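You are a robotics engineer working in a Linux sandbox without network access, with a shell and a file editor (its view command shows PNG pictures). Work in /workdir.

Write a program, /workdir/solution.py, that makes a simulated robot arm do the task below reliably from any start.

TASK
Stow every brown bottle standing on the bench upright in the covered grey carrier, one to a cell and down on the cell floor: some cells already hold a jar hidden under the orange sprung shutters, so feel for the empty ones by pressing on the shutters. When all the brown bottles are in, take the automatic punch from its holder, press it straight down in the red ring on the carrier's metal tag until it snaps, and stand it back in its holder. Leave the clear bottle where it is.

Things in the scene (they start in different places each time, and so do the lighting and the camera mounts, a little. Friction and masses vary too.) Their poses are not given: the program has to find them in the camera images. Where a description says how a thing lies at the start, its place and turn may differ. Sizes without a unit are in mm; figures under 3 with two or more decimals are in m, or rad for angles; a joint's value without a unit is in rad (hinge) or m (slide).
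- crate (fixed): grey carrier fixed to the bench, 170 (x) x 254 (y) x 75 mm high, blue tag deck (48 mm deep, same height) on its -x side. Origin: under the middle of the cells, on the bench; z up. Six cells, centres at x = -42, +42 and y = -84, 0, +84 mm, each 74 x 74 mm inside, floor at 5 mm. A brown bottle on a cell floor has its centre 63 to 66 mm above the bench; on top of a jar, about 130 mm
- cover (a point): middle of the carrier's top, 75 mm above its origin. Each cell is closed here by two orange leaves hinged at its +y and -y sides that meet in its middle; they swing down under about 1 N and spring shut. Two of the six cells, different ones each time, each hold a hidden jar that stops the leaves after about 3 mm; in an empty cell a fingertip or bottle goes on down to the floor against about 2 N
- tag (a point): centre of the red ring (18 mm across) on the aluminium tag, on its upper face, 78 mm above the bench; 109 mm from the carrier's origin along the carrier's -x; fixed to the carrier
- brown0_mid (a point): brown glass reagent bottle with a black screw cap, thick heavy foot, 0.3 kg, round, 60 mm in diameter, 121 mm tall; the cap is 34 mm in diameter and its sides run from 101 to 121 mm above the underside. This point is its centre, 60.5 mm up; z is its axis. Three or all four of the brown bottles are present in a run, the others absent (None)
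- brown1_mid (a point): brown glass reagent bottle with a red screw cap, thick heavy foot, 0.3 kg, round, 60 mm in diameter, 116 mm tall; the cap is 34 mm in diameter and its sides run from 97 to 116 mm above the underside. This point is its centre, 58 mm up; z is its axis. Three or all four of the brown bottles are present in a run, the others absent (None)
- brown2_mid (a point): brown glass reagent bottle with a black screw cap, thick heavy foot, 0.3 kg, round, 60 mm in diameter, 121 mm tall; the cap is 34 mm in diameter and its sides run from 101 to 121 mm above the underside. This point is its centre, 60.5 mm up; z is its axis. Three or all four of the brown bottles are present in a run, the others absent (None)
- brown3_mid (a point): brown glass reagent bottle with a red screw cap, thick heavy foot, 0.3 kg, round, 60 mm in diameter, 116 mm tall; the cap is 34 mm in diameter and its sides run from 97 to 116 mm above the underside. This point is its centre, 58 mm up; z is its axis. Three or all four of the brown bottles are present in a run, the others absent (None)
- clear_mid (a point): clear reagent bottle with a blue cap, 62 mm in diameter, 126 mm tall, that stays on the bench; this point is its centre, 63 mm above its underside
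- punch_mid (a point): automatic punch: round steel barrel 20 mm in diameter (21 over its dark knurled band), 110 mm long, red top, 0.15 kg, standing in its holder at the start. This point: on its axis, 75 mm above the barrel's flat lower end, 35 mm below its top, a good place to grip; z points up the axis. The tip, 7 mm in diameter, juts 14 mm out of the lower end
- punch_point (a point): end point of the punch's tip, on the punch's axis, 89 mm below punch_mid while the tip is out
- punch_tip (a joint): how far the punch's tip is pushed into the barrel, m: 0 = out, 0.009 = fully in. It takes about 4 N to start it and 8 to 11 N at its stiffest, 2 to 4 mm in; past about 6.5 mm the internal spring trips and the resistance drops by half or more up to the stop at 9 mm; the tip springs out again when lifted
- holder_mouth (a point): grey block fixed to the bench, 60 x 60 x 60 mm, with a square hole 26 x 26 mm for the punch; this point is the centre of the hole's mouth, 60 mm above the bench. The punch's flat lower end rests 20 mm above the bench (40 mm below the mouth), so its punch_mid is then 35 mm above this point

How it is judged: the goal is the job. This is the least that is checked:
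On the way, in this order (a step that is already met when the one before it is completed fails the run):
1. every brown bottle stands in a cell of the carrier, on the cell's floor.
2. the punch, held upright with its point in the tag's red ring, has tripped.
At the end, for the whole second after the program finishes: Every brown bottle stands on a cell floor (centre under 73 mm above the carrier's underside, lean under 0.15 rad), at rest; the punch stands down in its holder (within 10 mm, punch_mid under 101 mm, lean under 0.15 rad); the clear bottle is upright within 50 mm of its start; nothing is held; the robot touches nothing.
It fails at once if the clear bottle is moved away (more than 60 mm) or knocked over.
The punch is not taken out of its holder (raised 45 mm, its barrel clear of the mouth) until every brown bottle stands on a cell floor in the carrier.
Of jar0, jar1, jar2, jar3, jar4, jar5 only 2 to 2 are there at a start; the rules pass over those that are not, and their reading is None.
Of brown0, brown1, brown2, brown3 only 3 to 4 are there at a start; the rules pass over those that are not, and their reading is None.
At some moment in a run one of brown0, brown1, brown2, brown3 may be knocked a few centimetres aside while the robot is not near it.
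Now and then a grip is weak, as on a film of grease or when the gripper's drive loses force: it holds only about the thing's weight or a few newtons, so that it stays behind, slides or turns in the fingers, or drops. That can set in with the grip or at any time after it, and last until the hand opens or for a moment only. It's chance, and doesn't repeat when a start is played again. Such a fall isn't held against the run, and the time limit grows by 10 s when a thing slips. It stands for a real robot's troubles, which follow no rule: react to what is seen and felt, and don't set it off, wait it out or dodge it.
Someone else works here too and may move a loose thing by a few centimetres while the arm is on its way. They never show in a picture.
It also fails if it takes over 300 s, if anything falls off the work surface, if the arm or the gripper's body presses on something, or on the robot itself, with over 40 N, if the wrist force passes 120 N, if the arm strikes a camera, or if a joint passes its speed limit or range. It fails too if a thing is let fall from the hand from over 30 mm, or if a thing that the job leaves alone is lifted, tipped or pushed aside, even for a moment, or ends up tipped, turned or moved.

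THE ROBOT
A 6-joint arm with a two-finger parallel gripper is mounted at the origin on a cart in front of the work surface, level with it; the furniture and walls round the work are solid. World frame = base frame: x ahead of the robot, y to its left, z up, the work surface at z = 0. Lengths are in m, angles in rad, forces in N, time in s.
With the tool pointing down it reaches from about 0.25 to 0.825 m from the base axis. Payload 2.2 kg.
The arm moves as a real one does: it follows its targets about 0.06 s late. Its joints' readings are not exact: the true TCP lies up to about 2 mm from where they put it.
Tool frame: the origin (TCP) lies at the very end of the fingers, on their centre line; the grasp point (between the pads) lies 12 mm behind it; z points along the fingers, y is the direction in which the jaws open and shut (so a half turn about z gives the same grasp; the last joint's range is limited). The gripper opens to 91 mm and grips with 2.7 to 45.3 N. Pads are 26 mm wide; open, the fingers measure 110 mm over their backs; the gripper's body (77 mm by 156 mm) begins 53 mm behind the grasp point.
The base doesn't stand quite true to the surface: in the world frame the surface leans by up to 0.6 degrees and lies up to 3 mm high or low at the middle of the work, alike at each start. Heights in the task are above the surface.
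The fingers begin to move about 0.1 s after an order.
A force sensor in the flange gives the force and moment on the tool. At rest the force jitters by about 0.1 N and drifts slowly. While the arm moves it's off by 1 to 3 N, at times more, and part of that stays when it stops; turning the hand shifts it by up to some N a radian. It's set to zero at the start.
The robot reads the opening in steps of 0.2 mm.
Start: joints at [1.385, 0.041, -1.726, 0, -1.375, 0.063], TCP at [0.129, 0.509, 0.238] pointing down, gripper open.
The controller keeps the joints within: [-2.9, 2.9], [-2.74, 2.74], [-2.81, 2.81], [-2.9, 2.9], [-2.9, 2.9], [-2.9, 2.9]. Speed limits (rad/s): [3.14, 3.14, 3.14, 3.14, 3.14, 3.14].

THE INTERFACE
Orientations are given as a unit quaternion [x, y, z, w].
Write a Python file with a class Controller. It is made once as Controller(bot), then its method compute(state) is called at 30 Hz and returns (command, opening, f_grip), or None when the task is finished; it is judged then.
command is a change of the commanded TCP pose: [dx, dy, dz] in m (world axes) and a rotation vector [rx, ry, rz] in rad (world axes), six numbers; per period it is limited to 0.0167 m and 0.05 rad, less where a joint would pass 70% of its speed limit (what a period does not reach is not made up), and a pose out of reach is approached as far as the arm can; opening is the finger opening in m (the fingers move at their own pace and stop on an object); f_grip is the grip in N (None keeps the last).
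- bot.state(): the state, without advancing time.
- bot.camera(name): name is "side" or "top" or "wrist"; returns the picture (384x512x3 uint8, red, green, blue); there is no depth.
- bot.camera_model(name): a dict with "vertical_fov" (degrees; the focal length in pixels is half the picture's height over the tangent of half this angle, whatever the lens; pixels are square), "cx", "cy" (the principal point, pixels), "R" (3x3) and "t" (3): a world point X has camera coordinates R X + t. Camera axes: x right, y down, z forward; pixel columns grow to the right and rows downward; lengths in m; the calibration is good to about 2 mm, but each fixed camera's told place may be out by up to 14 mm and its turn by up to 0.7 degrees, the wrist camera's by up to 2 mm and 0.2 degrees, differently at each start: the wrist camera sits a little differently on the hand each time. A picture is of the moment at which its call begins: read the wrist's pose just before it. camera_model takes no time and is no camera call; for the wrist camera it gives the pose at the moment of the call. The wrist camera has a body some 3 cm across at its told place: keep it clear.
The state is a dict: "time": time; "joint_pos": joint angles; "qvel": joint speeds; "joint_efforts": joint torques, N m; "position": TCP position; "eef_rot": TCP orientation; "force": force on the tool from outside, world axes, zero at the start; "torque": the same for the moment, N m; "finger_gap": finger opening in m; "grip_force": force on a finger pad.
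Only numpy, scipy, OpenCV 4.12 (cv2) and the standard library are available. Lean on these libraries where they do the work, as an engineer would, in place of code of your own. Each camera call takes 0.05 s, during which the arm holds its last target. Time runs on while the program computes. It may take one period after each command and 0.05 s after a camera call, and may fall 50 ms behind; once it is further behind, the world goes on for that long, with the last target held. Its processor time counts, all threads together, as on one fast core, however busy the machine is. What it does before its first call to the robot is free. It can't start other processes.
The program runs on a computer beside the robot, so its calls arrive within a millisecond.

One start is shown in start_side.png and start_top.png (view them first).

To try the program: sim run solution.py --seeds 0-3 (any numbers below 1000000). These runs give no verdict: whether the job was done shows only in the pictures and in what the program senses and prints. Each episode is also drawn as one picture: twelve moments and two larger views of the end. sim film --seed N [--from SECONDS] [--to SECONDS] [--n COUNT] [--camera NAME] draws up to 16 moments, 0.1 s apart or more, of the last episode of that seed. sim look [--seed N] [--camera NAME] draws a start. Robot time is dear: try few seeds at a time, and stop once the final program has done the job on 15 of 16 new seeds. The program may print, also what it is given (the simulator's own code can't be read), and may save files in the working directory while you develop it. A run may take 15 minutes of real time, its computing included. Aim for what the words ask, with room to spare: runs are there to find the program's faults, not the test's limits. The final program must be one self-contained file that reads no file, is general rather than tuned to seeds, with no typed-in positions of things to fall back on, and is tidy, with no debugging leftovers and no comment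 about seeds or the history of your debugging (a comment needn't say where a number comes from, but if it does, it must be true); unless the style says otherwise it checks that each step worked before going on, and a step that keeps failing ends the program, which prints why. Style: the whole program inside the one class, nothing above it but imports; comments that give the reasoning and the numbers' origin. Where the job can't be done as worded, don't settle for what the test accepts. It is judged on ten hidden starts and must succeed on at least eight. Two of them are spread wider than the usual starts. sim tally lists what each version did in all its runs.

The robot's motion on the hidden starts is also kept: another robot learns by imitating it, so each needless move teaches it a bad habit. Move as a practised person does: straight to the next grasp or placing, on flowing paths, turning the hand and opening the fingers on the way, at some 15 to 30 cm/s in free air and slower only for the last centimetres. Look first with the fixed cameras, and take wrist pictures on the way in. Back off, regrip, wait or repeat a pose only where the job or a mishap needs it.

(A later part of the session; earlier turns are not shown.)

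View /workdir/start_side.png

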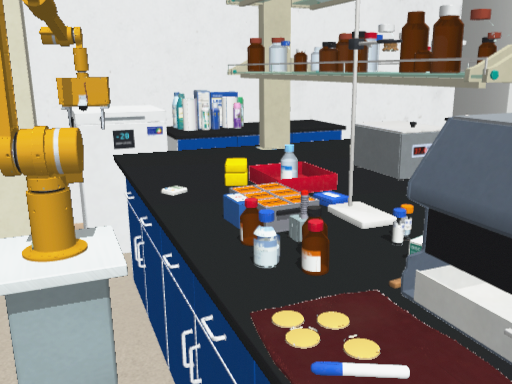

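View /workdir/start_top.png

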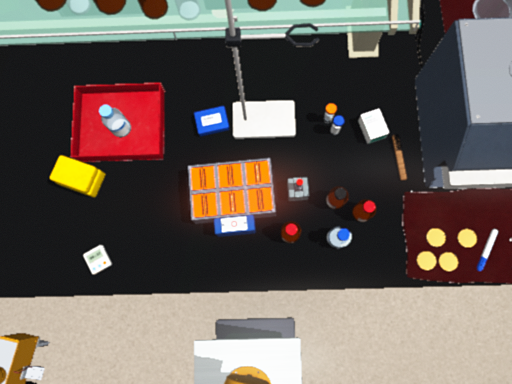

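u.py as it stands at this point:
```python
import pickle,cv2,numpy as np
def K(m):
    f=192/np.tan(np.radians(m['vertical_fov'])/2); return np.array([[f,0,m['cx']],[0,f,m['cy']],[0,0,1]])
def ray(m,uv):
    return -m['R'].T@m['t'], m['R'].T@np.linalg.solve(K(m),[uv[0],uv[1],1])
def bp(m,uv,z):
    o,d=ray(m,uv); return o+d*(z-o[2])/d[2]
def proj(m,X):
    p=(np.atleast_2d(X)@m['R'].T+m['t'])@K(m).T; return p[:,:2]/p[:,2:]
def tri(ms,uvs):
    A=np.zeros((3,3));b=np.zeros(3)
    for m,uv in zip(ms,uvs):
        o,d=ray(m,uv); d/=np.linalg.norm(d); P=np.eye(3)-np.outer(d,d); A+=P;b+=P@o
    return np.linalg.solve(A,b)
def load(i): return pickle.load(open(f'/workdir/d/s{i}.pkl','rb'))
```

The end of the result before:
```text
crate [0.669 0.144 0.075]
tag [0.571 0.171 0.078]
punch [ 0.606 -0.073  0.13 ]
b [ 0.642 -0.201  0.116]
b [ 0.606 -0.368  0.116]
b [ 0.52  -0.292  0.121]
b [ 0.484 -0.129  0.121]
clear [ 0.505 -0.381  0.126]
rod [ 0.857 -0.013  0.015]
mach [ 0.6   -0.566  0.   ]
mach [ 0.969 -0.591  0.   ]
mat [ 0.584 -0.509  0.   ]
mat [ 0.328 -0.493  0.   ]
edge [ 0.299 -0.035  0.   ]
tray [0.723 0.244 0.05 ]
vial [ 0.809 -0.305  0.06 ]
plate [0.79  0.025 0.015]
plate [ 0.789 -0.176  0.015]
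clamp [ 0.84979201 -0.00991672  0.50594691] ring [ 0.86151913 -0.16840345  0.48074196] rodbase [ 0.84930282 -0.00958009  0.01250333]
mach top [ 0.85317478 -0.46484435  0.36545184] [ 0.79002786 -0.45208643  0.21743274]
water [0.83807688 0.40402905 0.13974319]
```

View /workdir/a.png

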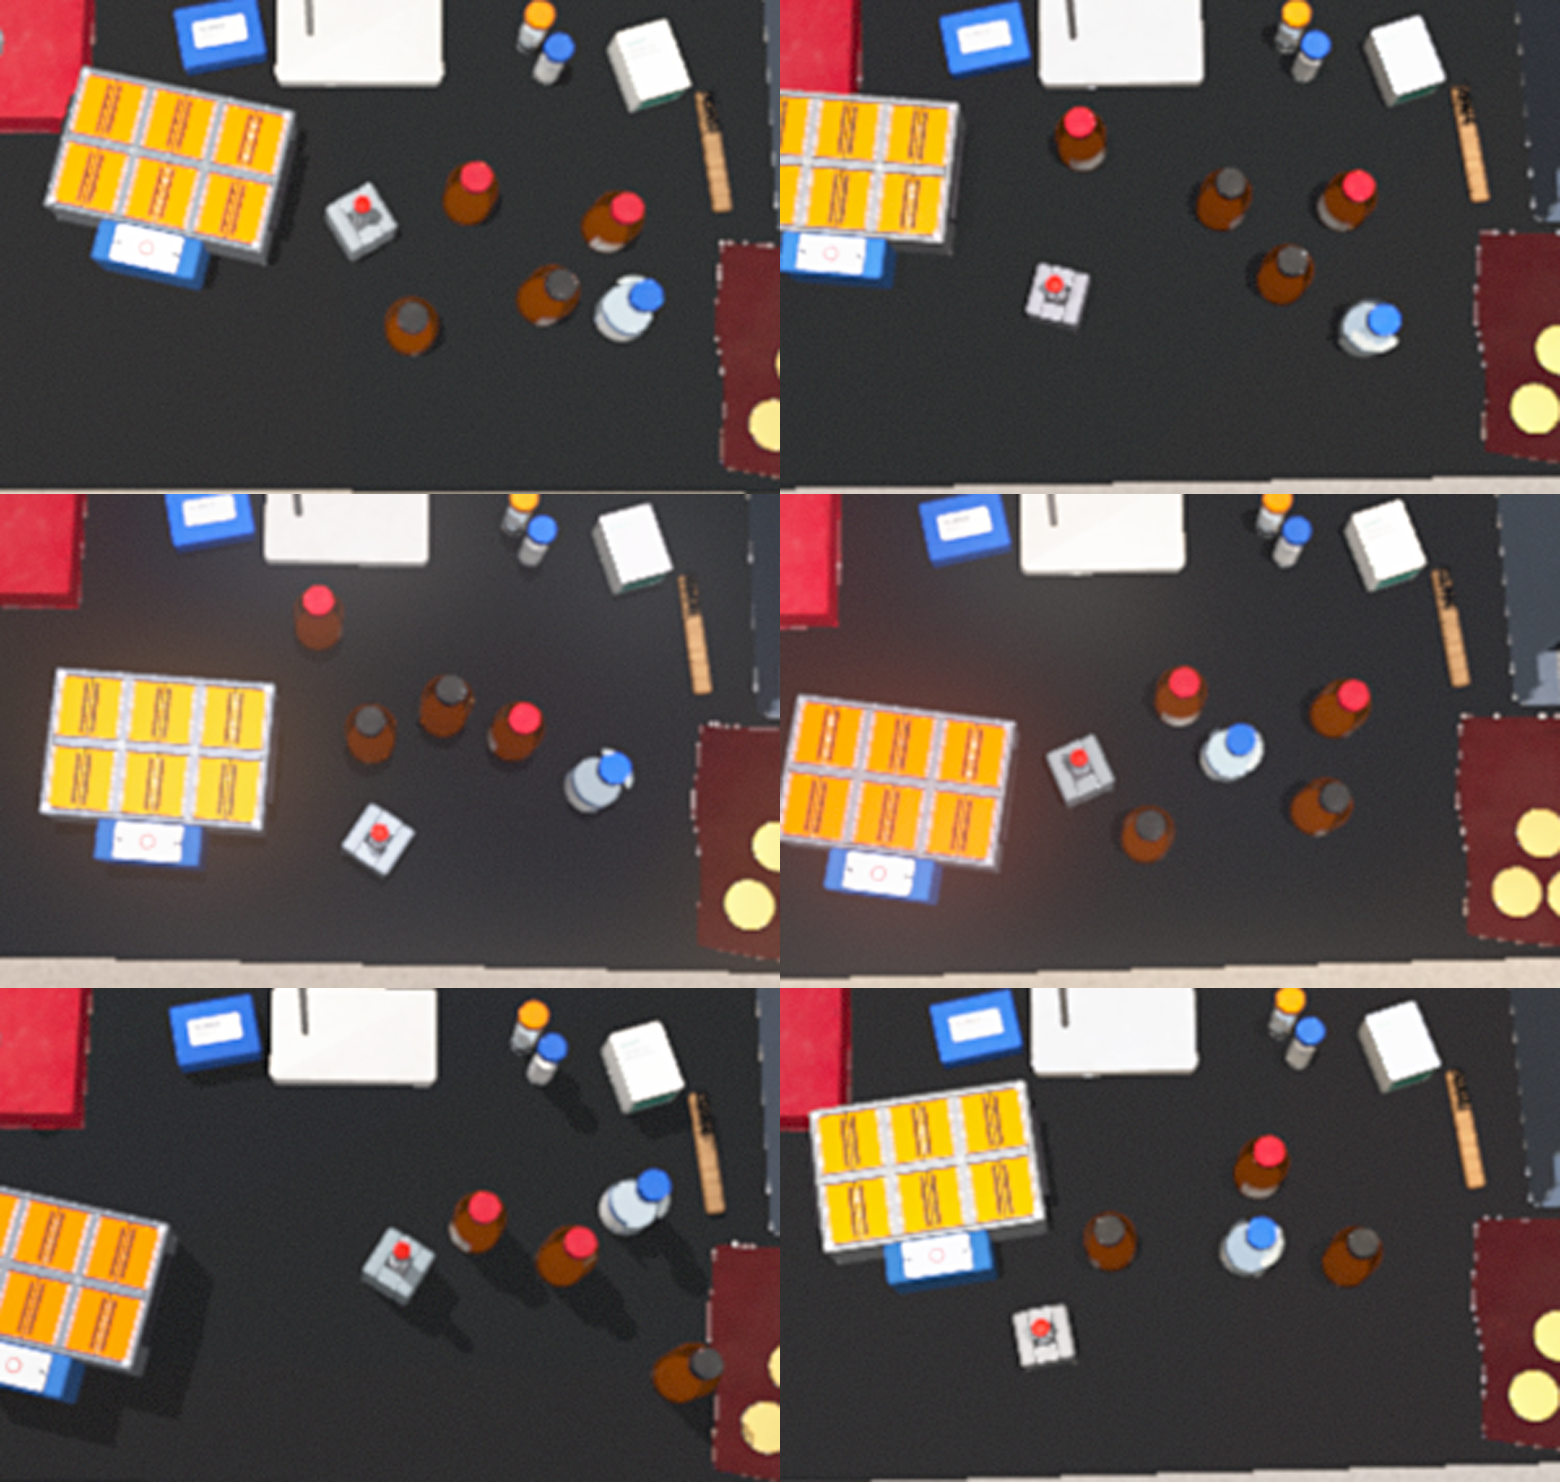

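```bash
cd /workdir; python3 - <<'E'
from u import *
ims=[]
for i in range(12):
    d=load(i); im=d['top']
    hsv=cv2.cvtColor(im,cv2.COLOR_RGB2HSV)
    f=im.astype('f4'); r,g,b=f[...,0],f[...,1],f[...,2]
    brown=(r-b>14)&(g-b>0.1*(r-b))&(g-b<0.55*(r-b))&(r<170)&(r>1.45*g)
    red=(r>120)&(r>2.2*g)&(g-b<0.1*(r-b))
    orange=(r>150)&(r-b>0.55*r)&(g-b>0.3*(r-b))&(g<0.92*r)
    blue=(b>110)&(b>2*r)
    o=im//3; o[brown]=(160,90,0); o[red]=(255,0,0); o[orange]=(255,255,0); o[blue]=(0,80,255)
    ims.append(o[60:320,:,::-1])
    px=im[brown]; print(i,np.median(px,0),np.median(im[orange],0),np.median(im[240:270,20:60].reshape(-1,3),0), im[240:270,20:60].reshape(-1,3).std(0).round(1), im[210:230,430:500].reshape(-1,3).mean(0).round())
cv2.imwrite('a.png',np.vstack([np.hstack(ims[i*3:i*3+3]) for i in range(4)]))
E
```

View /workdir/a.png

```text
0 [88. 33.  8.] [255. 175.  13.] [25. 25. 26.] [1.2 1.2 1.2] [70. 20. 21.]
1 [86. 31. 11.] [253. 158.  14.] [22. 23. 24.] [1.3 1.2 1.2] [112.  68.  45.]
2 [83. 30.  8.] [251. 174.  22.] [23. 22. 25.] [1.3 1.3 1.2] [110.  68.  46.]
3 [90. 35.  9.] [255. 169.  20.] [25. 24. 27.] [1.3 1.2 1.2] [100.  55.  41.]
4 [75. 27.  8.] [252. 176.   7.] [23. 25. 26.] [1.2 1.2 1.2] [61. 15. 16.]
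5 [74. 27.  6.] [252. 174.  13.] [23. 23. 25.] [1.3 1.3 1.2] [72. 28. 24.]
6 [73. 31. 24.] [250. 196.  37.] [24. 24. 27.] [1.2 1.2 1.2] [73. 31. 27.]
7 [77. 26. 10.] [253. 182.  17.] [22. 21. 24.] [1.3 1.3 1.3] [89. 47. 36.]
8 [75. 28. 10.] [252. 187.   8.] [24. 25. 24.] [1.2 1.2 1.2] [76. 33. 28.]
9 [74. 25.  5.] [250. 193.  47.] [22. 22. 22.] [1.3 1.3 1.3] [65. 19. 18.]
10 [55. 32. 27.] [254. 154.  20.] [27. 26. 27.] [2.  1.8 1.6] [94. 44. 35.]
11 [85. 31.  8.] [253. 144.  11.] [22. 22. 24.] [1.3 1.3 1.2] [67. 17. 18.]
```

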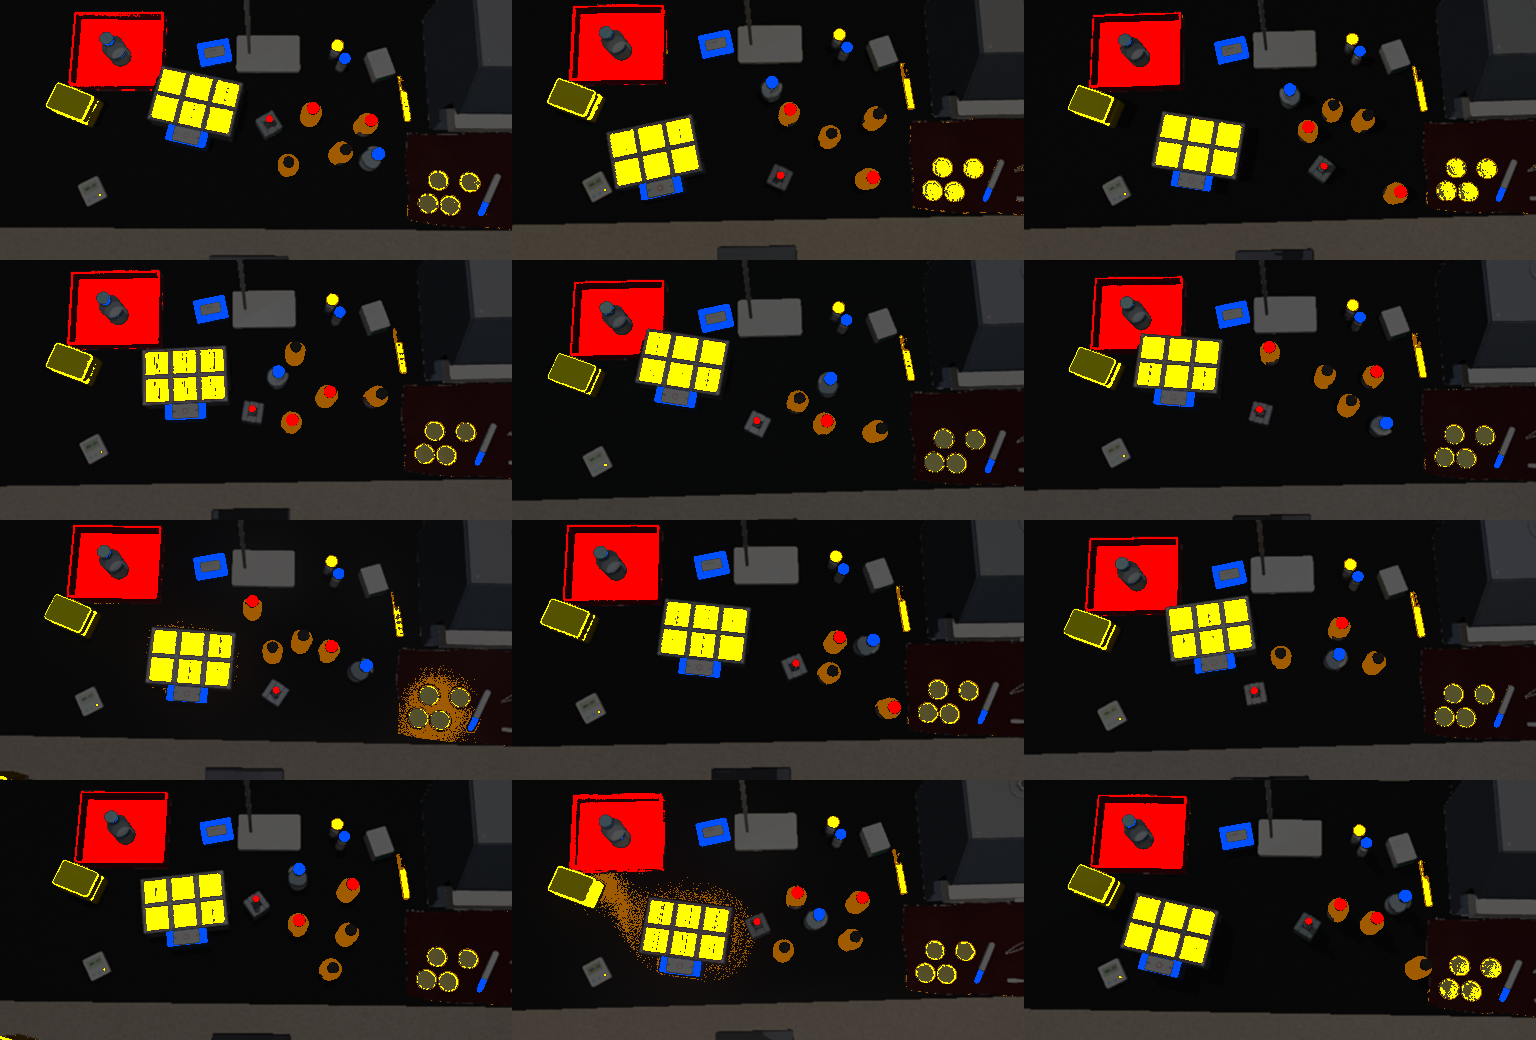

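```bash
cd /workdir; cat > probe1.py <<'E'
import numpy as np, cv2, pickle
from scipy.spatial.transform import Rotation as Rot
class Controller:
    def __init__(s, bot):
        s.bot=bot; s.st=bot.state(); s.p=s.st['position'].copy(); s.R=Rot.from_quat(s.st['eef_rot'])
        s.plan=np.zeros((0,6)); s.open=0.091; s.f=45; s.log=[]; s.pics=[]; s.g=s.job()
    def compute(s, st):
        s.st=st
        try: next(s.g)
        except StopIteration:
            pickle.dump((s.log,s.pics),open('/workdir/d/e%d.pkl'%s.id,'wb')); print('id',s.id); return None
        d=np.zeros(6)
        if len(s.plan): d,s.plan=s.plan[0],s.plan[1:]
        s.log.append(dict(st,cmd=s.p.copy(),open=s.open))
        s.p=s.p+d[:3]; s.R=Rot.from_rotvec(d[3:])*s.R
        return d,s.open,s.f
    def go(s,p,v=.25,dr=(0,0,0),ramp=.4,delay=0):
        d=np.r_[np.array(p)-s.p-s.plan[:,:3].sum(0),dr]
        n=max(1,int(np.ceil(30*max(np.linalg.norm(d[:3])/v,np.linalg.norm(dr)/.9))))
        w=np.convolve(np.ones(n),np.hanning(int(ramp*30)+2)[1:-1]); w/=w.sum()
        P=np.zeros((max(len(s.plan),delay+len(w)),6)); P[:len(s.plan)]=s.plan; P[delay:delay+len(w)]+=np.outer(w,d); s.plan=P
    def pic(s,c='wrist'):
        m=s.bot.camera_model(c); st=s.bot.state(); im=s.bot.camera(c); s.pics.append((c,m,st,im)); return m,im
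    def run(s,every=0,extra=0):
        i=0
        while len(s.plan):
            if every and i%every==every-1: s.pic()
            i+=1; yield
        for i in range(extra): yield
    def blobs(s,m,mask,z):
        f=192/np.tan(np.radians(m['vertical_fov'])/2)
        n,l,stt,c=cv2.connectedComponentsWithStats(mask.astype('u1')); out=[]
        for i in range(1,n):
            d=m['R'].T@[(c[i,0]-m['cx'])/f,(c[i,1]-m['cy'])/f,1]; o=-m['R'].T@m['t']
            out.append((stt[i,4],o+d*(z-o[2])/d[2]))
        return out
    def job(s):
        m,im=s.pic('top'); s.id=int(abs(m['t'][0])*1e8)%100000
        r,g,b=im.astype('f4').transpose(2,0,1)
        brown=(r-b>32)&(g-b>0.1*(r-b))&(g-b<0.55*(r-b))&(r<170)&(r>1.45*g)
        red=(r>120)&(r>2.2*g)&(g-b<0.1*(r-b))
        orange=(r>150)&(r-b>0.55*r)&(g-b>0.3*(r-b))&(g<0.92*r)
        c=max(s.blobs(m,cv2.dilate(orange.astype('u1'),np.ones((7,7))),.075),key=lambda a:a[0])[1]
        bs=[p for a,p in s.blobs(m,brown,.04) if 150<a<500 and p[1]<0.05 and p[1]>-.5 and .3<p[0]<.75]
        pu=[p for a,p in s.blobs(m,red,.13) if 20<a<60 and .3<p[0]<.75 and p[1]<.1][0]
        print(c,bs,pu)
        yield
        s.go([c[0]-.03,c[1],.25],dr=[0,0,.245]); yield from s.run(12,8); s.pic()
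        for p in bs+[pu]:
            s.go([p[0],p[1],.25]); yield from s.run(12)
            s.go([p[0],p[1],.155]); yield from s.run(8,6); s.pic()
            s.go([p[0],p[1],.25]); yield from s.run()
        t=[c[0]-.109,c[1]]
        s.go([*t,.25]); yield from s.run(12)
        s.go([*t,.17]); yield from s.run(0,6); s.pic()
        s.open=0
        for i in range(30): yield
        s.pic(); s.pic('top'); s.pic('side')
        s.go([.5,-.1,.3]); yield from s.run()
        for dr in [(.7,0,0),(-1.4,0,0),(.7,0,0),(0,.6,0),(0,-.9,0)]:
            s.go([.5,-.1,.3],dr=dr); yield from s.run(0,4)
E
cat > ren.py <<'E'
import re,os,sys
t=open('o.txt').read()
for s,i in re.findall(r'seed (\d+):.*?\bid (\d+)',t,re.S): os.rename(f'd/e{i}.pkl',f'd/{sys.argv[1]}{s}.pkl')
E
sim run probe1.py --seeds 0 > o.txt;  cat o.txt; python3 ren.py p; sim run probe1.py --seeds 10 > o.txt;  cat o.txt; python3 ren.py p
python3 - <<'E'
from u import *
for s in [0,10]:
    log,pics=pickle.load(open(f'd/p{s}.pkl','rb'))
    ims=[p[3][:,:,::-1].copy() for p in pics]
    for i,(im,p) in enumerate(zip(ims,pics)): cv2.putText(im,f"{i} {p[2]['position'].round(3)}",(5,375),0,.5,(255,255,255),1)
    ims=ims[3:15]+ims[-8:]
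    cv2.imwrite(f'a{s}.png',np.vstack([np.hstack(ims[i*4:i*4+4]) for i in range(5)]))
E
```

View /workdir/a0.png

View /workdir/a10.png

```text
seed 0: ran (32.98 s)
  peaks (forces smoothed over 0.04 s; joint_speed as a share of its limit): {'wrist_N': 2.34, 'joint_speed': 0.29}
  printed:
    [0.67579125 0.14694975 0.075     ] [array([ 0.63406728, -0.19833231,  0.04      ]), array([ 0.60616922, -0.36241392,  0.04      ]), array([ 0.51721936, -0.28331559,  0.04      ]), array([ 0.48104189, -0.12885422,  0.04      ])] [ 0.60810725 -0.07279556  0.13      ]
    id 12001
seed 0 drawn, picture: /workdir/pics/film_25_0.png
1 run
seed 10: ran (32.77 s)
  peaks (forces smoothed over 0.04 s; joint_speed as a share of its limit): {'wrist_N': 2.21, 'joint_speed': 0.29}; upsets: ['brown1 knocked at 17.9 s']
  printed:
    [0.5124125  0.18110849 0.075     ] [array([ 0.60604903, -0.15012349,  0.04      ]), array([ 0.58250015, -0.33639122,  0.04      ]), array([ 0.46793502, -0.3069167 ,  0.04      ]), array([ 0.44055129, -0.10526631,  0.04      ])] [ 0.52278909 -0.03207543  0.13      ]
    id 43087
seed 10 drawn, picture: /workdir/pics/film_26_10.png
1 run
```

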